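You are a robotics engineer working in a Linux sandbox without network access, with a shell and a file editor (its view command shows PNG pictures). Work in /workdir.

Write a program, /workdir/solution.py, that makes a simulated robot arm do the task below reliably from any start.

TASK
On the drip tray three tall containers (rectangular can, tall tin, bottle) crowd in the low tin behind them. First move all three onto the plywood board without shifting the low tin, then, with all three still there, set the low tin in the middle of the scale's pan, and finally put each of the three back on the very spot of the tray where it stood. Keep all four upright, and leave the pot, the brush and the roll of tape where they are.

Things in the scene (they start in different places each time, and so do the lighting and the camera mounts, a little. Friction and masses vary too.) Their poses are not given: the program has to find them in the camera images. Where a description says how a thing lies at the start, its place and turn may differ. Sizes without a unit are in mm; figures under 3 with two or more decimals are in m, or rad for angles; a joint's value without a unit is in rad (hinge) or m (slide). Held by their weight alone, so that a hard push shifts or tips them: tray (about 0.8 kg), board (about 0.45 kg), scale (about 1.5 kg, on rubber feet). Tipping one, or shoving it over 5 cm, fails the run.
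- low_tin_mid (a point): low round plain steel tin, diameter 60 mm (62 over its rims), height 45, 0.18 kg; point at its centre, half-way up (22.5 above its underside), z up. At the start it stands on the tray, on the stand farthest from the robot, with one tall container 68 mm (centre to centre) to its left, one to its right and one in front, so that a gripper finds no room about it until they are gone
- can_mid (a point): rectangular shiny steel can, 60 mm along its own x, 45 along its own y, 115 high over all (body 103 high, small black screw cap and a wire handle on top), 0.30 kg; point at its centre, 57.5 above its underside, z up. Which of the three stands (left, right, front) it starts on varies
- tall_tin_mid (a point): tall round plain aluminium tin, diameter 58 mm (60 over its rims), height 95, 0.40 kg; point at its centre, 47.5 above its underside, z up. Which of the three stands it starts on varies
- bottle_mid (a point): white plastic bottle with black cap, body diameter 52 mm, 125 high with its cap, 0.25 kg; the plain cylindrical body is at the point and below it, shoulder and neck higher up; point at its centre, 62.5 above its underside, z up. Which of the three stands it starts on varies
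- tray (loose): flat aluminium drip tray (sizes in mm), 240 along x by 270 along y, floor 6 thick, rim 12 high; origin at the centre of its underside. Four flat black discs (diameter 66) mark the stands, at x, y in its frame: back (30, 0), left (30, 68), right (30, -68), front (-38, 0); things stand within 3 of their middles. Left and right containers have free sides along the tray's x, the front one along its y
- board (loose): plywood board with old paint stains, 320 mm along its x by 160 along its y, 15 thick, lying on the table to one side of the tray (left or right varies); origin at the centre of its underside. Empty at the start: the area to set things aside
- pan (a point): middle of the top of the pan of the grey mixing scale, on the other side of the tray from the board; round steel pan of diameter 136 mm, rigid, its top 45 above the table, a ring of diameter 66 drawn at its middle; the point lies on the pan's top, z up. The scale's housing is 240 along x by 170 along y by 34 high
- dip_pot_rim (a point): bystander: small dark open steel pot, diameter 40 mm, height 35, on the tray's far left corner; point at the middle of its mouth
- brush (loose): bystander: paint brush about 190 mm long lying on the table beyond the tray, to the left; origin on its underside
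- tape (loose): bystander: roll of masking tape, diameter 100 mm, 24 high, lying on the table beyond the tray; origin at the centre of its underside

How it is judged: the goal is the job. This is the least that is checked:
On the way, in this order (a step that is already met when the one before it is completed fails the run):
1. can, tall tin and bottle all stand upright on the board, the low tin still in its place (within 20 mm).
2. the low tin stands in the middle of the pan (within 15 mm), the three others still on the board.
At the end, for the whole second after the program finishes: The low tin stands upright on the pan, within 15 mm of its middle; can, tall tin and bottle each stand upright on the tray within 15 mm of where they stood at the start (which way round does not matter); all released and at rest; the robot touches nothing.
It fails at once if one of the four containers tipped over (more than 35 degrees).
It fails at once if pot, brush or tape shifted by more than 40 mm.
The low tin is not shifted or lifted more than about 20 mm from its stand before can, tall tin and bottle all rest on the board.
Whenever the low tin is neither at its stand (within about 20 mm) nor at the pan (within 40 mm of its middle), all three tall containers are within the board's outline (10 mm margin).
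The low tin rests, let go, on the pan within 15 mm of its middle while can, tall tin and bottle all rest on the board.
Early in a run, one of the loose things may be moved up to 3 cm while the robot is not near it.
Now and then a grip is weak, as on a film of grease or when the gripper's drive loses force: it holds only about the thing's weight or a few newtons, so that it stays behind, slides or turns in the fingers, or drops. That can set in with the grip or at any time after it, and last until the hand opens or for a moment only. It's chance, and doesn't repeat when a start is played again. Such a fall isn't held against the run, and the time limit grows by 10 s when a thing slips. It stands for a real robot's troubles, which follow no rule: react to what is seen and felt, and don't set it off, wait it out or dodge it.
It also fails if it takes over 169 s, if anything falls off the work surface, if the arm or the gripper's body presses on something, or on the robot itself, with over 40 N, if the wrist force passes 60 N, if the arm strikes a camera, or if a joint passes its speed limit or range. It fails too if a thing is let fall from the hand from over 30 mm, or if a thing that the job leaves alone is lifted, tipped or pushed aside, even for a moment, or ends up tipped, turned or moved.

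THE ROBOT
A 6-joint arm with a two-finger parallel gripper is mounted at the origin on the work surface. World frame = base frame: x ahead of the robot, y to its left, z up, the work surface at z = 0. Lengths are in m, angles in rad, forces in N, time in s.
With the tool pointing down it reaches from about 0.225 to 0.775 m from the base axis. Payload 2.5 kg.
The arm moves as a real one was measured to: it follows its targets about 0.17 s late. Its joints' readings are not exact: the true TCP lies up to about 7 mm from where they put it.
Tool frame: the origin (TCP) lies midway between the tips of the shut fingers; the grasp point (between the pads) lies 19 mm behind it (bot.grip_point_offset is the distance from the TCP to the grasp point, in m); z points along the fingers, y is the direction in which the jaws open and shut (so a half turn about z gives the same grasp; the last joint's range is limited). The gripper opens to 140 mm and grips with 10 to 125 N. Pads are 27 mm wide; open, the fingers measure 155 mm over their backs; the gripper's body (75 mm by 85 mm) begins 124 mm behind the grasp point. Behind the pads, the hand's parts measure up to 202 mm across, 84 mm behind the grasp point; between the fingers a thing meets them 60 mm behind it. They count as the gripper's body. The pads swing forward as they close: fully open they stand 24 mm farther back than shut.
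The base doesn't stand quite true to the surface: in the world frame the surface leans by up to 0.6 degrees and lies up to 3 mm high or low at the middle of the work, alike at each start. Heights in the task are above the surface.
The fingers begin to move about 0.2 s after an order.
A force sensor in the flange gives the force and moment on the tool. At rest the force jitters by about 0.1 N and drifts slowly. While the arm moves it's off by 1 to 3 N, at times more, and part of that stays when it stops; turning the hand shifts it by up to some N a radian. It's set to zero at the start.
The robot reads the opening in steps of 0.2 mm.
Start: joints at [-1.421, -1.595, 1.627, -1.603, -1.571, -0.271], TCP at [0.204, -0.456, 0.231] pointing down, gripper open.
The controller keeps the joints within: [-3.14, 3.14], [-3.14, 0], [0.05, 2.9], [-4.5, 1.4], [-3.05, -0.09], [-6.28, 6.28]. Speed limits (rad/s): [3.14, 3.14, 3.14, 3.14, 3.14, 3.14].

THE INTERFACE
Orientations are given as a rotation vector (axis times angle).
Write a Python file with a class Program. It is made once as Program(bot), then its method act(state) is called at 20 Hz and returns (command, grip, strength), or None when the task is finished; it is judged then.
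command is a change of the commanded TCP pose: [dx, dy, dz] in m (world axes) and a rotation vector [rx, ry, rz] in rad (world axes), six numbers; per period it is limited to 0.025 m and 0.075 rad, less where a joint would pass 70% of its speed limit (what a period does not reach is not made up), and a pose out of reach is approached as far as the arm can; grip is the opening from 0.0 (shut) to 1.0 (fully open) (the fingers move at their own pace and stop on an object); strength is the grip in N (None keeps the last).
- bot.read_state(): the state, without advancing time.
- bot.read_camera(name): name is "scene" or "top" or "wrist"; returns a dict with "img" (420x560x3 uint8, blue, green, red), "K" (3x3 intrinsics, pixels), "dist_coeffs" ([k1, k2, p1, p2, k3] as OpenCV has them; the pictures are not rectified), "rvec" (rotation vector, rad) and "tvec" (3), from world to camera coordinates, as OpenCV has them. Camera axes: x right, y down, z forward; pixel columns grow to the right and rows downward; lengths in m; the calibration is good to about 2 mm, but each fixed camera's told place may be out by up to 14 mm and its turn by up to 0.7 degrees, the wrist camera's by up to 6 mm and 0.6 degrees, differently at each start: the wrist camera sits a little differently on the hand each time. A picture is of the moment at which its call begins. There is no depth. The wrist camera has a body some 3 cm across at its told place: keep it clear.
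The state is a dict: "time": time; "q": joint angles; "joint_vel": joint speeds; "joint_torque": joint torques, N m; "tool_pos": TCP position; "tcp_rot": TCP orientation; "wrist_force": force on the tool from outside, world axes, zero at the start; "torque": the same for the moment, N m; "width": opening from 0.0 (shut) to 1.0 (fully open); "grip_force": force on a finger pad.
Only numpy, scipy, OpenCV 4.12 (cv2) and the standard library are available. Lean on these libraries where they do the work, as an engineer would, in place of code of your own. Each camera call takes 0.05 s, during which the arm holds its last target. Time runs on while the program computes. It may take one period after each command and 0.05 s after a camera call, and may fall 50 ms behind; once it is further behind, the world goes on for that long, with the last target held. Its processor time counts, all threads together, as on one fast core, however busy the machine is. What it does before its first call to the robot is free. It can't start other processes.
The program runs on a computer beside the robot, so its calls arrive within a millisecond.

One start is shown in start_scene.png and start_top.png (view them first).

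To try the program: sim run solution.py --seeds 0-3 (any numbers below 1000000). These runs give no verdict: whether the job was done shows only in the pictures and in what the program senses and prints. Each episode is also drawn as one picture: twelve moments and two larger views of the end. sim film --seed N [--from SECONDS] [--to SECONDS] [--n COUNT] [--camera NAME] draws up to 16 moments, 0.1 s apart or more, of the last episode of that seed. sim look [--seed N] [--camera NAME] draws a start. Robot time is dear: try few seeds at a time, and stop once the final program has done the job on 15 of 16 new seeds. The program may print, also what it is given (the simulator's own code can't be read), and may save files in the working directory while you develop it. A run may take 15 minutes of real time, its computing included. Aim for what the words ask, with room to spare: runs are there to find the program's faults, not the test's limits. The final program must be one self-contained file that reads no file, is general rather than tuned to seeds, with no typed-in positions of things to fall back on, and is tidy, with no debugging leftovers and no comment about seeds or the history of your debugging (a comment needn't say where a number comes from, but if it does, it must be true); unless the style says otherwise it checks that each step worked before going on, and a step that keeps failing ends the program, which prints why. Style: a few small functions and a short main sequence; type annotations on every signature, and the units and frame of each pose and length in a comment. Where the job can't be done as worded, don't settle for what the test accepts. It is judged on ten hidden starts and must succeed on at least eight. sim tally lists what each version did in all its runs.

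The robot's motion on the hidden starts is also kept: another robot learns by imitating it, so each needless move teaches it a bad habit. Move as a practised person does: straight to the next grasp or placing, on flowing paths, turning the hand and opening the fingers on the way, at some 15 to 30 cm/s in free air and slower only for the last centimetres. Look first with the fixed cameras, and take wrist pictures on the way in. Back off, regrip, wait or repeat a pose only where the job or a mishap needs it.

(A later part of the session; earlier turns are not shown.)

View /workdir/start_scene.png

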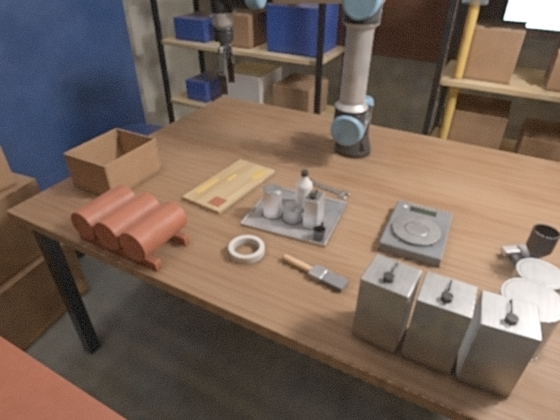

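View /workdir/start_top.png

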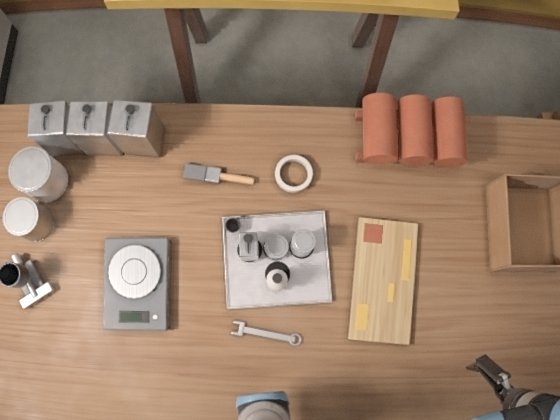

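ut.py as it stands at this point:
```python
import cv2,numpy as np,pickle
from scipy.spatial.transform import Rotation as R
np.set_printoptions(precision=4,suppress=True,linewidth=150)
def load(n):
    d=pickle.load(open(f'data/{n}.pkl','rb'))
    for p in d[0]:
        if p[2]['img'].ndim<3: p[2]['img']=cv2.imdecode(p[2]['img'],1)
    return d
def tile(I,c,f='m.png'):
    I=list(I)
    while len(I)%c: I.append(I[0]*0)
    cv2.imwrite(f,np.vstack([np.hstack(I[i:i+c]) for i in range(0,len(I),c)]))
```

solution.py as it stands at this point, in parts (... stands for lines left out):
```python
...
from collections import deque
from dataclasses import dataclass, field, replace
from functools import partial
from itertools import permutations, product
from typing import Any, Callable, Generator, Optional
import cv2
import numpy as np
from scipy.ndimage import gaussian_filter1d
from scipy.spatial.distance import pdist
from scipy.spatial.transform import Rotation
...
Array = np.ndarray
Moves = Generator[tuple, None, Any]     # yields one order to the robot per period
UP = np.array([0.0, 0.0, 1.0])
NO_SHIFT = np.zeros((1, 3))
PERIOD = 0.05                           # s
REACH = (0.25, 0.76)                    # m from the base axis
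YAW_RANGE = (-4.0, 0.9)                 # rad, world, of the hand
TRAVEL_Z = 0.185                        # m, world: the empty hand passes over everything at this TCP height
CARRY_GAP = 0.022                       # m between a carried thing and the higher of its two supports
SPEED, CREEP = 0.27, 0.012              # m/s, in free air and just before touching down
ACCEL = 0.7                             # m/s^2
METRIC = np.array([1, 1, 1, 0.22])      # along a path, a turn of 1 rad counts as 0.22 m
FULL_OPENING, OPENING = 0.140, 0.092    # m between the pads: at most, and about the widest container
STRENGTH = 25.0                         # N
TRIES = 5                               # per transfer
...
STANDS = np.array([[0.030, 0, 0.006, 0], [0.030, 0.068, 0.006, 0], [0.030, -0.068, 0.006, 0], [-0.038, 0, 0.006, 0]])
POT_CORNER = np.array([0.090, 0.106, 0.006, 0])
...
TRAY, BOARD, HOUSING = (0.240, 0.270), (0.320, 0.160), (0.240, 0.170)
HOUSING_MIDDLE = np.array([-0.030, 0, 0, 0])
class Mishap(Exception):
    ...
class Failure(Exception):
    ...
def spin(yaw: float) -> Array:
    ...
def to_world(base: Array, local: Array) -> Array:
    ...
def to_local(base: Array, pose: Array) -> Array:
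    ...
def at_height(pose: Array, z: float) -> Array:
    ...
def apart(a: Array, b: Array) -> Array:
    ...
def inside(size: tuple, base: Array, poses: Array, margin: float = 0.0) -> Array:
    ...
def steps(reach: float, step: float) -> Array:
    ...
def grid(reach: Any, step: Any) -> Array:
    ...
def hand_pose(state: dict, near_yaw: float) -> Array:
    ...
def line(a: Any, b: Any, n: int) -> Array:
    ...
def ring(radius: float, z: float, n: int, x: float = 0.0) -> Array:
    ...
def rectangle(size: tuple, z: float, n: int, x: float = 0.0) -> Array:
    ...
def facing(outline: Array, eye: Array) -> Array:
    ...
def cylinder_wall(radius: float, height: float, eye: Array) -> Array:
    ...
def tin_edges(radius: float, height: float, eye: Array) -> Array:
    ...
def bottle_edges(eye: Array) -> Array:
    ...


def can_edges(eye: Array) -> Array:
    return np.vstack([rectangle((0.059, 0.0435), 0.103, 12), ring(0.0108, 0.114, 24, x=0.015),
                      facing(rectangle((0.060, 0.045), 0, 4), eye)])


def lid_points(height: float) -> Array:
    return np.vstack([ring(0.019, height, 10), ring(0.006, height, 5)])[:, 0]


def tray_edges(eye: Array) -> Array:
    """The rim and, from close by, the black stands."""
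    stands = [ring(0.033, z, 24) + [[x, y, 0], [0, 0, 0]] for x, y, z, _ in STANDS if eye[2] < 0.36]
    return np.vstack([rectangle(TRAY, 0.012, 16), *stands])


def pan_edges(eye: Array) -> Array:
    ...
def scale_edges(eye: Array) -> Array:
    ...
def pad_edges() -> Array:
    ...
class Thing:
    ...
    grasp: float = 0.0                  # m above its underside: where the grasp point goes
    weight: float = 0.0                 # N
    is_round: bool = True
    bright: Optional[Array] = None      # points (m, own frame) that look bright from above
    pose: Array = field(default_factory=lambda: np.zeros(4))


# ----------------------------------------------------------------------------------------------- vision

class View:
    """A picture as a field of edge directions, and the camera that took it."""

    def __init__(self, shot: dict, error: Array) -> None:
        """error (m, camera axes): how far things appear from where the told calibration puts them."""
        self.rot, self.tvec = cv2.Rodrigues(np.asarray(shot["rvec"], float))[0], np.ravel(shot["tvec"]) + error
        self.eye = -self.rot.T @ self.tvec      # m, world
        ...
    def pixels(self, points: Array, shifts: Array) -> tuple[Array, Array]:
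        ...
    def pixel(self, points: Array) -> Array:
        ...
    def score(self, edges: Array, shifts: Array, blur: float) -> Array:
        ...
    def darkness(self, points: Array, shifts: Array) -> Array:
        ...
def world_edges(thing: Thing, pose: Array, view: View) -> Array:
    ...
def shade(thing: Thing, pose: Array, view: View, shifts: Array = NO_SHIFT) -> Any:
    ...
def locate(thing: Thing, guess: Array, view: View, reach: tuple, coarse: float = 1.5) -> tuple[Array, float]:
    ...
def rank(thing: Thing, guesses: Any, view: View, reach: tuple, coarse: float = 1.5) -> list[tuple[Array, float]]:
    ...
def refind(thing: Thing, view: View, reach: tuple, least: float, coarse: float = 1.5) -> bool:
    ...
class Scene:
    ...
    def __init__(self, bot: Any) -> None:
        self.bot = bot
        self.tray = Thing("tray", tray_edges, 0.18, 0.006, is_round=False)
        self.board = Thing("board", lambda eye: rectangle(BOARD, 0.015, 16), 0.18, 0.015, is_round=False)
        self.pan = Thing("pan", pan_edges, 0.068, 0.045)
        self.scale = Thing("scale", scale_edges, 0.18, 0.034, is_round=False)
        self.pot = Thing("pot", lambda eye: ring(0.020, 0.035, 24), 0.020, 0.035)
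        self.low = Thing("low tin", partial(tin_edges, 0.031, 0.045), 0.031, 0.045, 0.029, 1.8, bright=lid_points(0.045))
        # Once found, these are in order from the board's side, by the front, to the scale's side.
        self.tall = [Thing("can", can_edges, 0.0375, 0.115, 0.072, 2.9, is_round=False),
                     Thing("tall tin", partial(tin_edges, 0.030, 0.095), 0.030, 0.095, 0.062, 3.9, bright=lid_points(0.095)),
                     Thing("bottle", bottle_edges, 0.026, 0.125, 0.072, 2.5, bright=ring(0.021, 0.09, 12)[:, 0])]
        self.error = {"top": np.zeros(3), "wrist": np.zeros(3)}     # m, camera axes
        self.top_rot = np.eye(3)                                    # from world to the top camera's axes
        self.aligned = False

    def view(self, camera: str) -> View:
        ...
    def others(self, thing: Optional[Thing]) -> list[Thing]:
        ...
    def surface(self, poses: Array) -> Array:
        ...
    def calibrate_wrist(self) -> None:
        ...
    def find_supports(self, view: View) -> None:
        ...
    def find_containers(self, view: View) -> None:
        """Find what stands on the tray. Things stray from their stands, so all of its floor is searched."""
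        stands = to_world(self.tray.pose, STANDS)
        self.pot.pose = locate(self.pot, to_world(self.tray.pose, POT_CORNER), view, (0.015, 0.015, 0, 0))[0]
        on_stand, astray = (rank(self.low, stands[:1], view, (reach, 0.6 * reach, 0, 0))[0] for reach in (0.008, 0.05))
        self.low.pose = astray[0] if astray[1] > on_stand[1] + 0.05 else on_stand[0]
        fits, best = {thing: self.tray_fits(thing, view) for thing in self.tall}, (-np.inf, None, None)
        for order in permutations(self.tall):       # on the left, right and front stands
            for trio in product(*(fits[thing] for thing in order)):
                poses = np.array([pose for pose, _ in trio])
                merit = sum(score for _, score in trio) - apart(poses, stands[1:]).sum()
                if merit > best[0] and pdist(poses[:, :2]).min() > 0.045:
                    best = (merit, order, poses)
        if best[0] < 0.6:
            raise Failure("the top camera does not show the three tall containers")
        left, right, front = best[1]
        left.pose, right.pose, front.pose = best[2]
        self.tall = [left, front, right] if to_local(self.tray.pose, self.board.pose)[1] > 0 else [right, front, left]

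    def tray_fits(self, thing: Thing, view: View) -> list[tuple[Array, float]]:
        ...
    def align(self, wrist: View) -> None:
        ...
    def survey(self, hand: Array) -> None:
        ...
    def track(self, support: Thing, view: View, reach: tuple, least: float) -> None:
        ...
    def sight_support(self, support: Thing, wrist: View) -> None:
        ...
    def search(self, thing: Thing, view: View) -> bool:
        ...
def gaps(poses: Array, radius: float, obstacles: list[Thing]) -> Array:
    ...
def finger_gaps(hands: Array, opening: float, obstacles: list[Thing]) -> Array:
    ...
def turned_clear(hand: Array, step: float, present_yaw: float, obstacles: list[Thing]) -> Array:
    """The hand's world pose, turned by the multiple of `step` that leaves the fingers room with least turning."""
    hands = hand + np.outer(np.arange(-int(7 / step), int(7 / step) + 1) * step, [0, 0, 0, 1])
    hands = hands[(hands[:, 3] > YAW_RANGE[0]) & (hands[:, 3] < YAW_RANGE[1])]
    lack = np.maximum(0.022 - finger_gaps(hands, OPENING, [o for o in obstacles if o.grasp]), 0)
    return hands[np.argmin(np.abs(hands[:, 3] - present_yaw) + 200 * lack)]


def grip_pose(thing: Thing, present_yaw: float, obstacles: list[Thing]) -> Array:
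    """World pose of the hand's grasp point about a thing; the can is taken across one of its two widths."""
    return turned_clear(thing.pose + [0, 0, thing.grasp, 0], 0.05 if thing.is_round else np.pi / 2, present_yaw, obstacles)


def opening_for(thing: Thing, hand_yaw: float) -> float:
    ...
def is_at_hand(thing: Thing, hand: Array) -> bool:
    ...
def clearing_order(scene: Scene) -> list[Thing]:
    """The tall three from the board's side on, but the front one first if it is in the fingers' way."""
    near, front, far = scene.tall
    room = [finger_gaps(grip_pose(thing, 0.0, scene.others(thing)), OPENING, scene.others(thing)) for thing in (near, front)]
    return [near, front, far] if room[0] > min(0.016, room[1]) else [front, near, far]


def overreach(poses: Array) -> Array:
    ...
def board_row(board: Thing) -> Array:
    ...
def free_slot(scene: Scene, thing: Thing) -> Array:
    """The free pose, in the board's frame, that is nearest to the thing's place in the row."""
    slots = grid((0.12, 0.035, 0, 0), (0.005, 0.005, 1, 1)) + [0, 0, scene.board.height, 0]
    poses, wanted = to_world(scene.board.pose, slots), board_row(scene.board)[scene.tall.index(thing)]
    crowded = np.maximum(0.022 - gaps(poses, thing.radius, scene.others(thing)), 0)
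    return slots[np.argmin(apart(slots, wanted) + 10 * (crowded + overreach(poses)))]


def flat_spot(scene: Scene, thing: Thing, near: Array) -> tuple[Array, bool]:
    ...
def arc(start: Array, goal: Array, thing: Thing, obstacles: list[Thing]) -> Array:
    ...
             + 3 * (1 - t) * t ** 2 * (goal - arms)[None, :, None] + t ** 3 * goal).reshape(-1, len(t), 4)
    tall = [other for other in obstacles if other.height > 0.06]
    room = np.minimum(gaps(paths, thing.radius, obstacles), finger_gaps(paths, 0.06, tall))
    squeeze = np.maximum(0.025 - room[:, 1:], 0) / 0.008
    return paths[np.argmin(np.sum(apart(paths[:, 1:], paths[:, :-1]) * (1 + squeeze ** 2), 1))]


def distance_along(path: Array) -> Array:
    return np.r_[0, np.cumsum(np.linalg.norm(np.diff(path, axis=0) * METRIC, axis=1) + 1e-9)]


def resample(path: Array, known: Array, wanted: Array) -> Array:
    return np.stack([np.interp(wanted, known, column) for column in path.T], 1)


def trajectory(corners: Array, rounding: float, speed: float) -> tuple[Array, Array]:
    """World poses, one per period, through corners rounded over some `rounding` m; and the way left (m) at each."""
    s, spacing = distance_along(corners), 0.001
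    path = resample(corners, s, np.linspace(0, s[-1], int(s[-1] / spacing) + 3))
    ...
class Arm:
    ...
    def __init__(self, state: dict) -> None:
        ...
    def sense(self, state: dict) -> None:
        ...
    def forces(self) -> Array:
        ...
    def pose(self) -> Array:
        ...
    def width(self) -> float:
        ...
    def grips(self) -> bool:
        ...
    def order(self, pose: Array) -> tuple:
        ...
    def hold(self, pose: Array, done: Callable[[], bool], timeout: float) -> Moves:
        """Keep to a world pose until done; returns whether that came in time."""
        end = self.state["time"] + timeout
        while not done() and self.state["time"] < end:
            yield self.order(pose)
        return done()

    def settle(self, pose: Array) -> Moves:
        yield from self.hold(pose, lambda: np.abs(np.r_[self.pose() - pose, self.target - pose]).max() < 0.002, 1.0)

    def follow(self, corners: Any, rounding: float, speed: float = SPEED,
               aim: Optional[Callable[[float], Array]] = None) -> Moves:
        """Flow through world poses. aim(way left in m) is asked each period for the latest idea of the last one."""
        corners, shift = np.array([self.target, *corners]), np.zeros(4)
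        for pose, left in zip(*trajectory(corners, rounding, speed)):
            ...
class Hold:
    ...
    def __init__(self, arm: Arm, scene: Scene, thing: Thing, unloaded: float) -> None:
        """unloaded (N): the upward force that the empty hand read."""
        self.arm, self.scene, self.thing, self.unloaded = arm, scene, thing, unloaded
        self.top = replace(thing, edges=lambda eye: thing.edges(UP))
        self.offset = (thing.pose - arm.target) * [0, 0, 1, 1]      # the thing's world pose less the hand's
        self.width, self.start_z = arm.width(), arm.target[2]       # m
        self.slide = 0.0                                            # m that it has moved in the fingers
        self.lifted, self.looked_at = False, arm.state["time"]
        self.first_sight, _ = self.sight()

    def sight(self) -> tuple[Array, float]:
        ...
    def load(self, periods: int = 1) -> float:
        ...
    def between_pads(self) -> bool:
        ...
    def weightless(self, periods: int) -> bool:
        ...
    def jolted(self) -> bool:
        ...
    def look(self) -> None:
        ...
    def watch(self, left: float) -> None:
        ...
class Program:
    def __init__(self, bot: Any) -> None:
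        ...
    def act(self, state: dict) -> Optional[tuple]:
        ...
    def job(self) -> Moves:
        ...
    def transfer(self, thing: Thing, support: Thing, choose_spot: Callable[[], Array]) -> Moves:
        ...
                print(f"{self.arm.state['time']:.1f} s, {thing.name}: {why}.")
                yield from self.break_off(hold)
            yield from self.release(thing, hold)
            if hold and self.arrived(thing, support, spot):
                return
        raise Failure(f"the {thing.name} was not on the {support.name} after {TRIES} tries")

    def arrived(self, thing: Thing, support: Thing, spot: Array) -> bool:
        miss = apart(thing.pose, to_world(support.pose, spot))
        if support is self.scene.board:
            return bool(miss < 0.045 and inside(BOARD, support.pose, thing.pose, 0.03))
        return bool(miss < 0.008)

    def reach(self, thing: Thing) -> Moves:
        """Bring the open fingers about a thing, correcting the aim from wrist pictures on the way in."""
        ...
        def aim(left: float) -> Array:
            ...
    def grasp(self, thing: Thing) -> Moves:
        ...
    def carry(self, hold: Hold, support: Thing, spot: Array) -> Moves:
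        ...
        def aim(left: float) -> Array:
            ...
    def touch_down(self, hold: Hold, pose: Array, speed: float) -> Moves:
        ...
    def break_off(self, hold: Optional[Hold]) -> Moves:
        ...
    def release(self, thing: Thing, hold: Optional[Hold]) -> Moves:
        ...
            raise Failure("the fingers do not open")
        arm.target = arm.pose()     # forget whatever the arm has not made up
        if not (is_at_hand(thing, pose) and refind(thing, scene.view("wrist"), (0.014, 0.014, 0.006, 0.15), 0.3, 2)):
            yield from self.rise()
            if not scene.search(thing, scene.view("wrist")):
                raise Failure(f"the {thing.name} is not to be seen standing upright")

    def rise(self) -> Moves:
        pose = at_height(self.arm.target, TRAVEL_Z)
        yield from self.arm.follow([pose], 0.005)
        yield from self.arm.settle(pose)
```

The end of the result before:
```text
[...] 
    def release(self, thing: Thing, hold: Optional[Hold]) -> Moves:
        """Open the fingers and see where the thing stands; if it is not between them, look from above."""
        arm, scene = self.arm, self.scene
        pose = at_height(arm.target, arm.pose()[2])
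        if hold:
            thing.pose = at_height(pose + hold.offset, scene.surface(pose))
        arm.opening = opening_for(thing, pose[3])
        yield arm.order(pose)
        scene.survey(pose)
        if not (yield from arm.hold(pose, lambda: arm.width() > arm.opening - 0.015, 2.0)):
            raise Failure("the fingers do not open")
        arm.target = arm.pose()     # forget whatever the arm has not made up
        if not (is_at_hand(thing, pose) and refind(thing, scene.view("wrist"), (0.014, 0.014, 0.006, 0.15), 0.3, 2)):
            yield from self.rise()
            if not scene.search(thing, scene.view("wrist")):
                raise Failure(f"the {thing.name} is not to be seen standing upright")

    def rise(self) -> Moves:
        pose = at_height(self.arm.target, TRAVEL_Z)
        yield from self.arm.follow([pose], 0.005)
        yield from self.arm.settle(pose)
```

```bash
cd /workdir; export OMP_NUM_THREADS=1 OPENBLAS_NUM_THREADS=1; python3 - <<'E'
s=open('solution.py').read()
def rp(a,b):
    global s
    assert s.count(a)==1,(s.count(a),a); s=s.replace(a,b)
a=s.index('        self.low = Thing("low tin"'); b=s.index("        self.error = {")
s=s[:a]+'''        self.low = tin("low tin", 0.031, 0.045, grasp=0.029, weight=1.8)
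        # Once found, these are in order from the board's side, by the front, to the scale's side.
        self.tall = [Thing("can", can_edges, 0.0375, 0.115, grasp=0.072, weight=2.9, is_round=False),
                     tin("tall tin", 0.030, 0.095, grasp=0.062, weight=3.9),
                     Thing("bottle", bottle_edges, 0.026, 0.125, grasp=0.072, weight=2.5,
                           bright=ring(0.021, 0.09, 12)[:, 0])]
'''+s[b:]
a=s.index("def lid_points"); b=s.index("def tray_edges"); s=s[:a]+s[b:]
rp('''

# ----------------------------------------------------------------------------------------------- vision''','''

def tin(name: str, radius: float, height: float, grasp: float, weight: float) -> Thing:
    """A round tin with a plain bright lid (m, N)."""
    lid = np.vstack([ring(0.019, height, 10), ring(0.006, height, 5)])[:, 0]
    return Thing(name, partial(tin_edges, radius, height), radius, height, grasp, weight, bright=lid)


# ----------------------------------------------------------------------------------------------- vision''')
rp('''    return turned_clear(thing.pose + [0, 0, thing.grasp, 0], 0.05 if thing.is_round else np.pi / 2, present_yaw, obstacles)''','''    step = 0.05 if thing.is_round else np.pi / 2
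    return turned_clear(thing.pose + [0, 0, thing.grasp, 0], step, present_yaw, obstacles)''')
rp('''scene.others(thing)) for thing in (near, front)]''','''scene.others(thing))
            for thing in (near, front)]''')
rp('''on_stand[0]
        fits, best''','''on_stand[0]
        left, right, front = self.find_tall(stands[1:], view)
        self.tall = [left, front, right] if to_local(self.tray.pose, self.board.pose)[1] > 0 else [right, front, left]

    def find_tall(self, stands: Array, view: View) -> tuple[Thing, ...]:
        """Give the tall three the poses that together fit best; returns them in the order of the stands (world)."""
        fits, best''')
rp("permutations(self.tall):       # on the left, right and front stands","permutations(self.tall):")
rp("apart(poses, stands[1:]).sum()","apart(poses, stands).sum()     # 0.1 per 0.1 m astray")
rp('''        left, right, front = best[1]
        left.pose, right.pose, front.pose = best[2]
        self.tall = [left, front, right] if to_local(self.tray.pose, self.board.pose)[1] > 0 else [right, front, left]
''','''        for thing, pose in zip(*best[1:]):
            thing.pose = pose
        return best[1]
''')
rp("        self.first_sight, _ = self.sight()\n","        self.view: View                                             # the latest wrist picture\n        self.first_sight, _ = self.sight()\n")
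rp('''spot: Array) -> bool:
        miss =''','''spot: Array) -> bool:
        """Whether a thing was last seen near enough to a pose in a support's frame."""
        miss =''')
rp('''    def rise(self) -> Moves:
''','''    def rise(self) -> Moves:
        """Take the hand straight up, clear of everything."""
''')
rp('''def distance_along(path: Array) -> Array:
''','''def distance_along(path: Array) -> Array:
    """The way (m) from the first of these world poses to each."""
''')
rp('''wanted: Array) -> Array:
    return np.stack''','''wanted: Array) -> Array:
    """World poses at wanted values of a parameter (m or s) whose value is known at each pose of a path."""
    return np.stack''')
rp('''    def settle(self, pose: Array) -> Moves:
''','''    def settle(self, pose: Array) -> Moves:
        """Come to rest at a world pose."""
''')
rp("hands, OPENING, [o for o in obstacles if o.grasp]), 0)","hands, OPENING, containers), 0)")
rp("    lack = np.maximum(0.022","    containers = [other for other in obstacles if other.grasp]      # the fingers pass above the pot\n    lack = np.maximum(0.022")
open('solution.py','w').write(s)
E
awk 'length>120{print FILENAME": "FNR": "length}' solution.py
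cat > end.py <<'E'
# compares the end pictures of a film with the start picture
from ut import *
import solution as S, sys, re, subprocess, os
P=load('sc_0')[0]; c0=P[0][2]; w0=P[2][2]; st0=P[2][1]; I=[]
for s,f in re.findall(r'seed (\d+) drawn, picture: (\S+)',open(sys.argv[1]).read()):
    if not os.path.exists(f'starts_{s}.png'): os.rename(subprocess.check_output(['sim','look','--seed',s,'--camera','top'],text=True).split()[1],f'starts_{s}.png')
    a=cv2.imread(f'starts_{s}.png'); os.remove(f'starts_{s}.png'); F=cv2.imread(f)[-450:]; w,t=(cv2.resize(x,(560,420),interpolation=cv2.INTER_AREA) for x in (F[:,:600],F[:,600:]))
    va,vt=(S.View(dict(c0,img=x),np.zeros(3)) for x in (a,t)); sc=S.Scene(None); sc.find_supports(va); sc.find_containers(va)
    class B:
        read_state=lambda s: st0
    vw=S.View(dict(w0,img=w),np.zeros(3)); h=S.hand_pose(st0,-1); first=S.clearing_order(sc)[0]; loc={k:S.to_local(sc.tray.pose,k.pose) for k in sc.tall}
    T=S.replace(sc.tray,edges=lambda e:S.tray_edges(S.UP*.1)); best=(None,-1)
    for y in np.arange(0,6.283,.1):
        g=np.r_[h[:2]-(S.spin(y)@loc[first][:3])[:2],h[2]-.185,y]; r=S.locate(T,g,vw,(.016,.016,0,.05),3); best=max(best,r,key=lambda r:r[1])
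    tr=S.locate(T,best[0],vw,(.004,.004,.012,.02),1)[0]; o=s
    for k in sc.tall:
        g=S.to_world(tr,loc[k]); p,q=S.locate(k,g,vw,(.018,.018,0,.15)); o+=f' | {k.name} {S.apart(p,g)*1000:.1f} ({q:.2f})'
    pan,q=S.locate(S.replace(sc.pan,edges=lambda e:S.ring(.068,.045,40)),sc.pan.pose,vt,(.035,.035,0,0)); p,q2=S.locate(sc.low,S.at_height(pan,.045),vt,(.018,.018,0,0)); o+=f' | low {S.apart(p,pan)*1000:.1f} ({q:.2f},{q2:.2f})'
    print(o)
    cr=lambda im,v,c:cv2.resize(im[int(v.pixel(c[:3])[0,1])-62:,int(v.pixel(c[:3])[0,0])-56:][:112,:112],(240,240),interpolation=cv2.INTER_CUBIC)
    u=vw.pixel(tr[:3])[0]; d=vw.pixel(S.to_world(tr,np.array([.1,0,0,0]))[:3])[0]-u; M=cv2.getRotationMatrix2D(tuple(map(float,u)),float(np.degrees(np.arctan2(d[1],d[0]))+90),.75); M[:,2]+=120-u
    x=cr(a,va,sc.tray.pose); cv2.putText(x,s,(90,230),0,.7,(0,0,255),2)
    I+=[x,cv2.warpAffine(w,M,(240,240)),cv2.resize(t[110:390,60:500],(377,240),interpolation=cv2.INTER_AREA)]
tile(I,6)
E
sim run solution.py --seeds 300-303 | tee r1.txt | grep -v drawn; python3 end.py r1.txt
```

View /workdir/m.png

```text
seed 300: ran (50.29 s, 0.69 s of it while the program computed)
  peaks (forces smoothed over 0.04 s; joint_speed as a share of its limit): {'wrist_N': 10.42, 'joint_speed': 0.33}
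  printed:
    Done.
seed 301: ran (49.62 s, 0.72 s of it while the program computed)
  peaks (forces smoothed over 0.04 s; joint_speed as a share of its limit): {'wrist_N': 12.14, 'joint_speed': 0.31}
  printed:
    Done.
seed 302: ran (49.83 s, 0.78 s of it while the program computed)
  peaks (forces smoothed over 0.04 s; joint_speed as a share of its limit): {'wrist_N': 15.14, 'joint_speed': 0.36}
  printed:
    Done.
seed 303: ran (50.29 s, 0.64 s of it while the program computed)
  peaks (forces smoothed over 0.04 s; joint_speed as a share of its limit): {'wrist_N': 13.81, 'joint_speed': 0.21}
  printed:
    Done.
4 run
300 | can 5.0 (0.61) | tall tin 5.4 (0.40) | bottle 5.6 (0.47) | low 23.4 (0.60,0.59)
301 | can 5.9 (0.65) | tall tin 3.1 (0.32) | bottle 3.4 (0.47) | low 18.8 (0.57,0.53)
302 | tall tin 7.3 (0.39) | bottle 0.8 (0.48) | can 3.4 (0.61) | low 3.7 (0.76,0.51)
303 | bottle 6.3 (0.67) | can 4.9 (0.65) | tall tin 3.2 (0.53) | low 28.1 (0.47,0.54)
```

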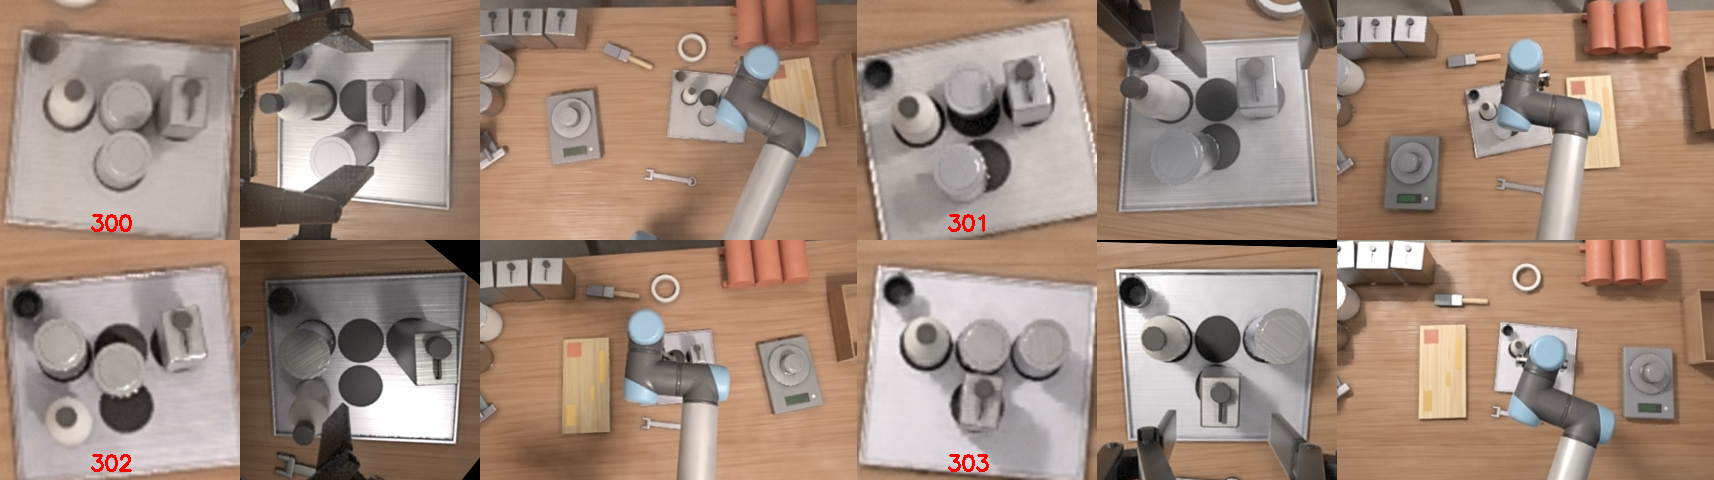

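```bash
cd /workdir; export OMP_NUM_THREADS=1 OPENBLAS_NUM_THREADS=1; python3 - <<'E'
s=open('end.py').read()
s=s.replace("    print(o)\n","""    print(o)
    z=cv2.resize(t,None,fx=5,fy=5,interpolation=cv2.INTER_CUBIC)
    for th,pp,col in ((sc.pan,pan,(255,0,0)),(sc.low,p,(0,0,255))):
        for u in vt.pixel(S.world_edges(th,pp,vt)[::2,0]): cv2.circle(z,tuple(np.int32((u+.5)*5)),1,col,-1)
    u=np.int32(vt.pixel(pan[:3])[0]*5); Z.append(z[u[1]-220:u[1]+220,u[0]-220:u[0]+220])
""").replace("I=[]\n","I=[]; Z=[]\n")+"tile(Z,4,'m2.png')\n"
open('end.py','w').write(s)
E
python3 end.py r1.txt
```

View /workdir/m2.png

```text
300 | can 5.0 (0.61) | tall tin 5.4 (0.40) | bottle 5.6 (0.47) | low 23.4 (0.60,0.59)
301 | can 5.9 (0.65) | tall tin 3.1 (0.32) | bottle 3.4 (0.47) | low 18.8 (0.57,0.53)
302 | tall tin 7.3 (0.39) | bottle 0.8 (0.48) | can 3.4 (0.61) | low 3.7 (0.76,0.51)
303 | bottle 6.3 (0.67) | can 4.9 (0.65) | tall tin 3.2 (0.53) | low 28.1 (0.47,0.54)
```

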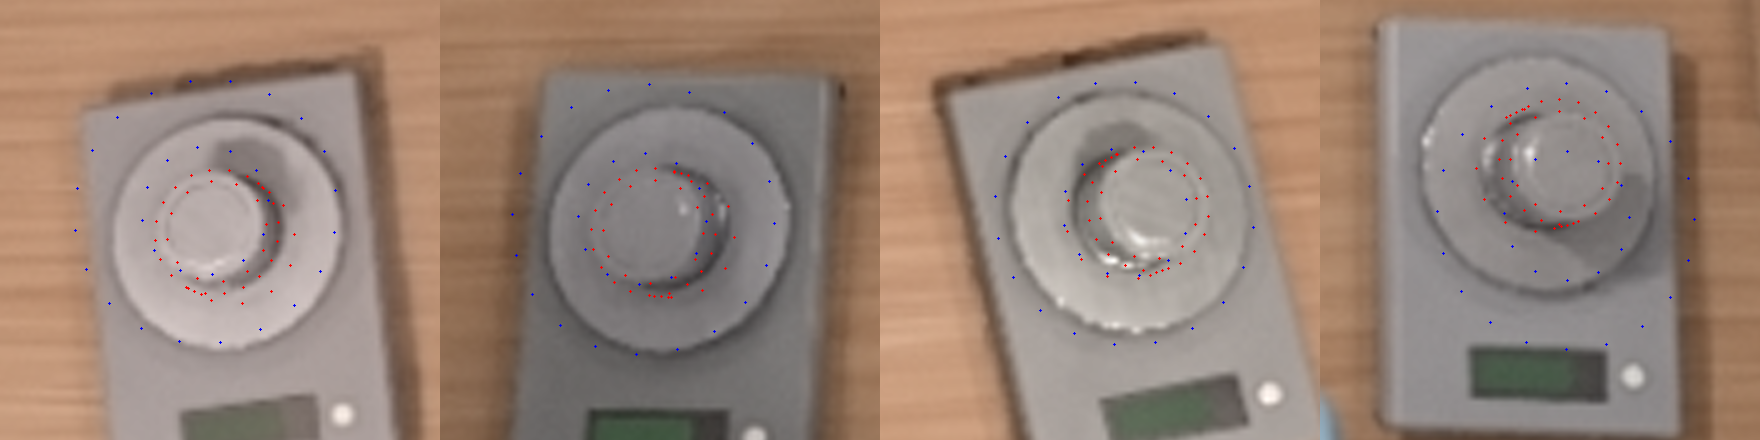

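```bash
cd /workdir; export OMP_NUM_THREADS=1 OPENBLAS_NUM_THREADS=1; python3 - <<'E'
s=open('end.py').read()
s=s.replace("    pan,q=S.locate(S.replace(sc.pan,edges=lambda e:S.ring(.068,.045,40)),sc.pan.pose,vt,(.035,.035,0,0));",
"""    def fit(f):
        K=c0['K'].copy(); K[[0,1],[0,1]]*=f; v=S.View(dict(c0,img=t,K=K,dist_coeffs=np.zeros(5)),np.zeros(3))
        return (*S.locate(S.replace(sc.pan,edges=lambda e:S.ring(.068,.045,40)),sc.pan.pose,v,(.09,.09,0,0)),v,f)
    pan,q,vt,f=max(map(fit,np.arange(.8,1.01,.015)),key=lambda r:r[1]); o+=f' | f {f:.2f}';""")
s=s.replace("(.004,.004,.012,.02),1)[0]; o=s","(.006,.006,.025,.02),1.5)[0]; o=s+f' dz {(tr[2]-best[0][2])*1000:.0f}'")
open('end.py','w').write(s)
E
sim run solution.py --seeds 304-309 | tee r2.txt | grep -v drawn; cat r1.txt r2.txt > r.txt; python3 end.py r.txt
```

View /workdir/m.png

```text
seed 304: ran (49.41 s, 0.76 s of it while the program computed)
  peaks (forces smoothed over 0.04 s; joint_speed as a share of its limit): {'wrist_N': 13.46, 'joint_speed': 0.21}
  printed:
    Done.
seed 305: ran (62.19 s, 1.39 s of it while the program computed)
  peaks (forces smoothed over 0.04 s; joint_speed as a share of its limit): {'wrist_N': 44.65, 'joint_speed': 0.2}
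  printed:
    23.5 s, low tin: it slipped in the fingers.
    26.2 s, low tin: it slipped in the fingers.
    29.0 s, low tin: it slipped in the fingers.
    32.6 s, low tin: it slipped in the fingers.
    Done.
seed 306: ran (48.89 s, 0.69 s of it while the program computed)
  peaks (forces smoothed over 0.04 s; joint_speed as a share of its limit): {'wrist_N': 13.23, 'joint_speed': 0.26}
  printed:
    Done.
seed 307: ran (51.43 s, 0.83 s of it while the program computed)
  peaks (forces smoothed over 0.04 s; joint_speed as a share of its limit): {'wrist_N': 11.74, 'joint_speed': 0.3}
  printed:
    Done.
seed 308: ran (49.08 s, 0.68 s of it while the program computed)
  peaks (forces smoothed over 0.04 s; joint_speed as a share of its limit): {'wrist_N': 20.29, 'joint_speed': 0.35}
  printed:
    Done.
seed 309: ran (49.48 s, 0.68 s of it while the program computed)
  peaks (forces smoothed over 0.04 s; joint_speed as a share of its limit): {'wrist_N': 19.58, 'joint_speed': 0.32}
  printed:
    Done.
6 run
300 dz -23 | can 4.5 (0.71) | tall tin 3.9 (0.44) | bottle 6.5 (0.47) | f 0.85 | low 4.6 (0.84,0.62)
301 dz -22 | can 4.0 (0.69) | tall tin 3.9 (0.36) | bottle 6.4 (0.46) | f 0.86 | low 5.4 (0.83,0.52)
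302 dz -22 | tall tin 9.1 (0.38) | bottle 2.8 (0.49) | can 4.3 (0.65) | f 0.97 | low 3.2 (0.76,0.51)
303 dz -23 | bottle 6.7 (0.70) | can 3.8 (0.74) | tall tin 6.0 (0.58) | f 0.92 | low 8.2 (0.73,0.55)
304 dz -25 | tall tin 3.4 (0.58) | can 5.1 (0.74) | bottle 2.2 (0.63) | f 0.86 | low 4.6 (0.85,0.56)
305 dz -22 | bottle 5.0 (0.54) | tall tin 3.3 (0.51) | can 5.6 (0.74) | f 0.85 | low 7.5 (0.89,0.48)
306 dz -21 | bottle 8.5 (0.38) | tall tin 6.5 (0.50) | can 8.1 (0.75) | f 0.86 | low 10.2 (0.80,0.57)
307 dz -25 | can 2.8 (0.76) | tall tin 6.2 (0.58) | bottle 6.6 (0.57) | f 0.86 | low 2.6 (0.89,0.52)
308 dz -22 | tall tin 4.9 (0.65) | can 2.3 (0.41) | bottle 3.5 (0.56) | f 0.86 | low 4.6 (0.87,0.44)
309 dz -22 | can 6.8 (0.66) | tall tin 1.1 (0.63) | bottle 5.8 (0.57) | f 0.97 | low 5.6 (0.76,0.59)
```

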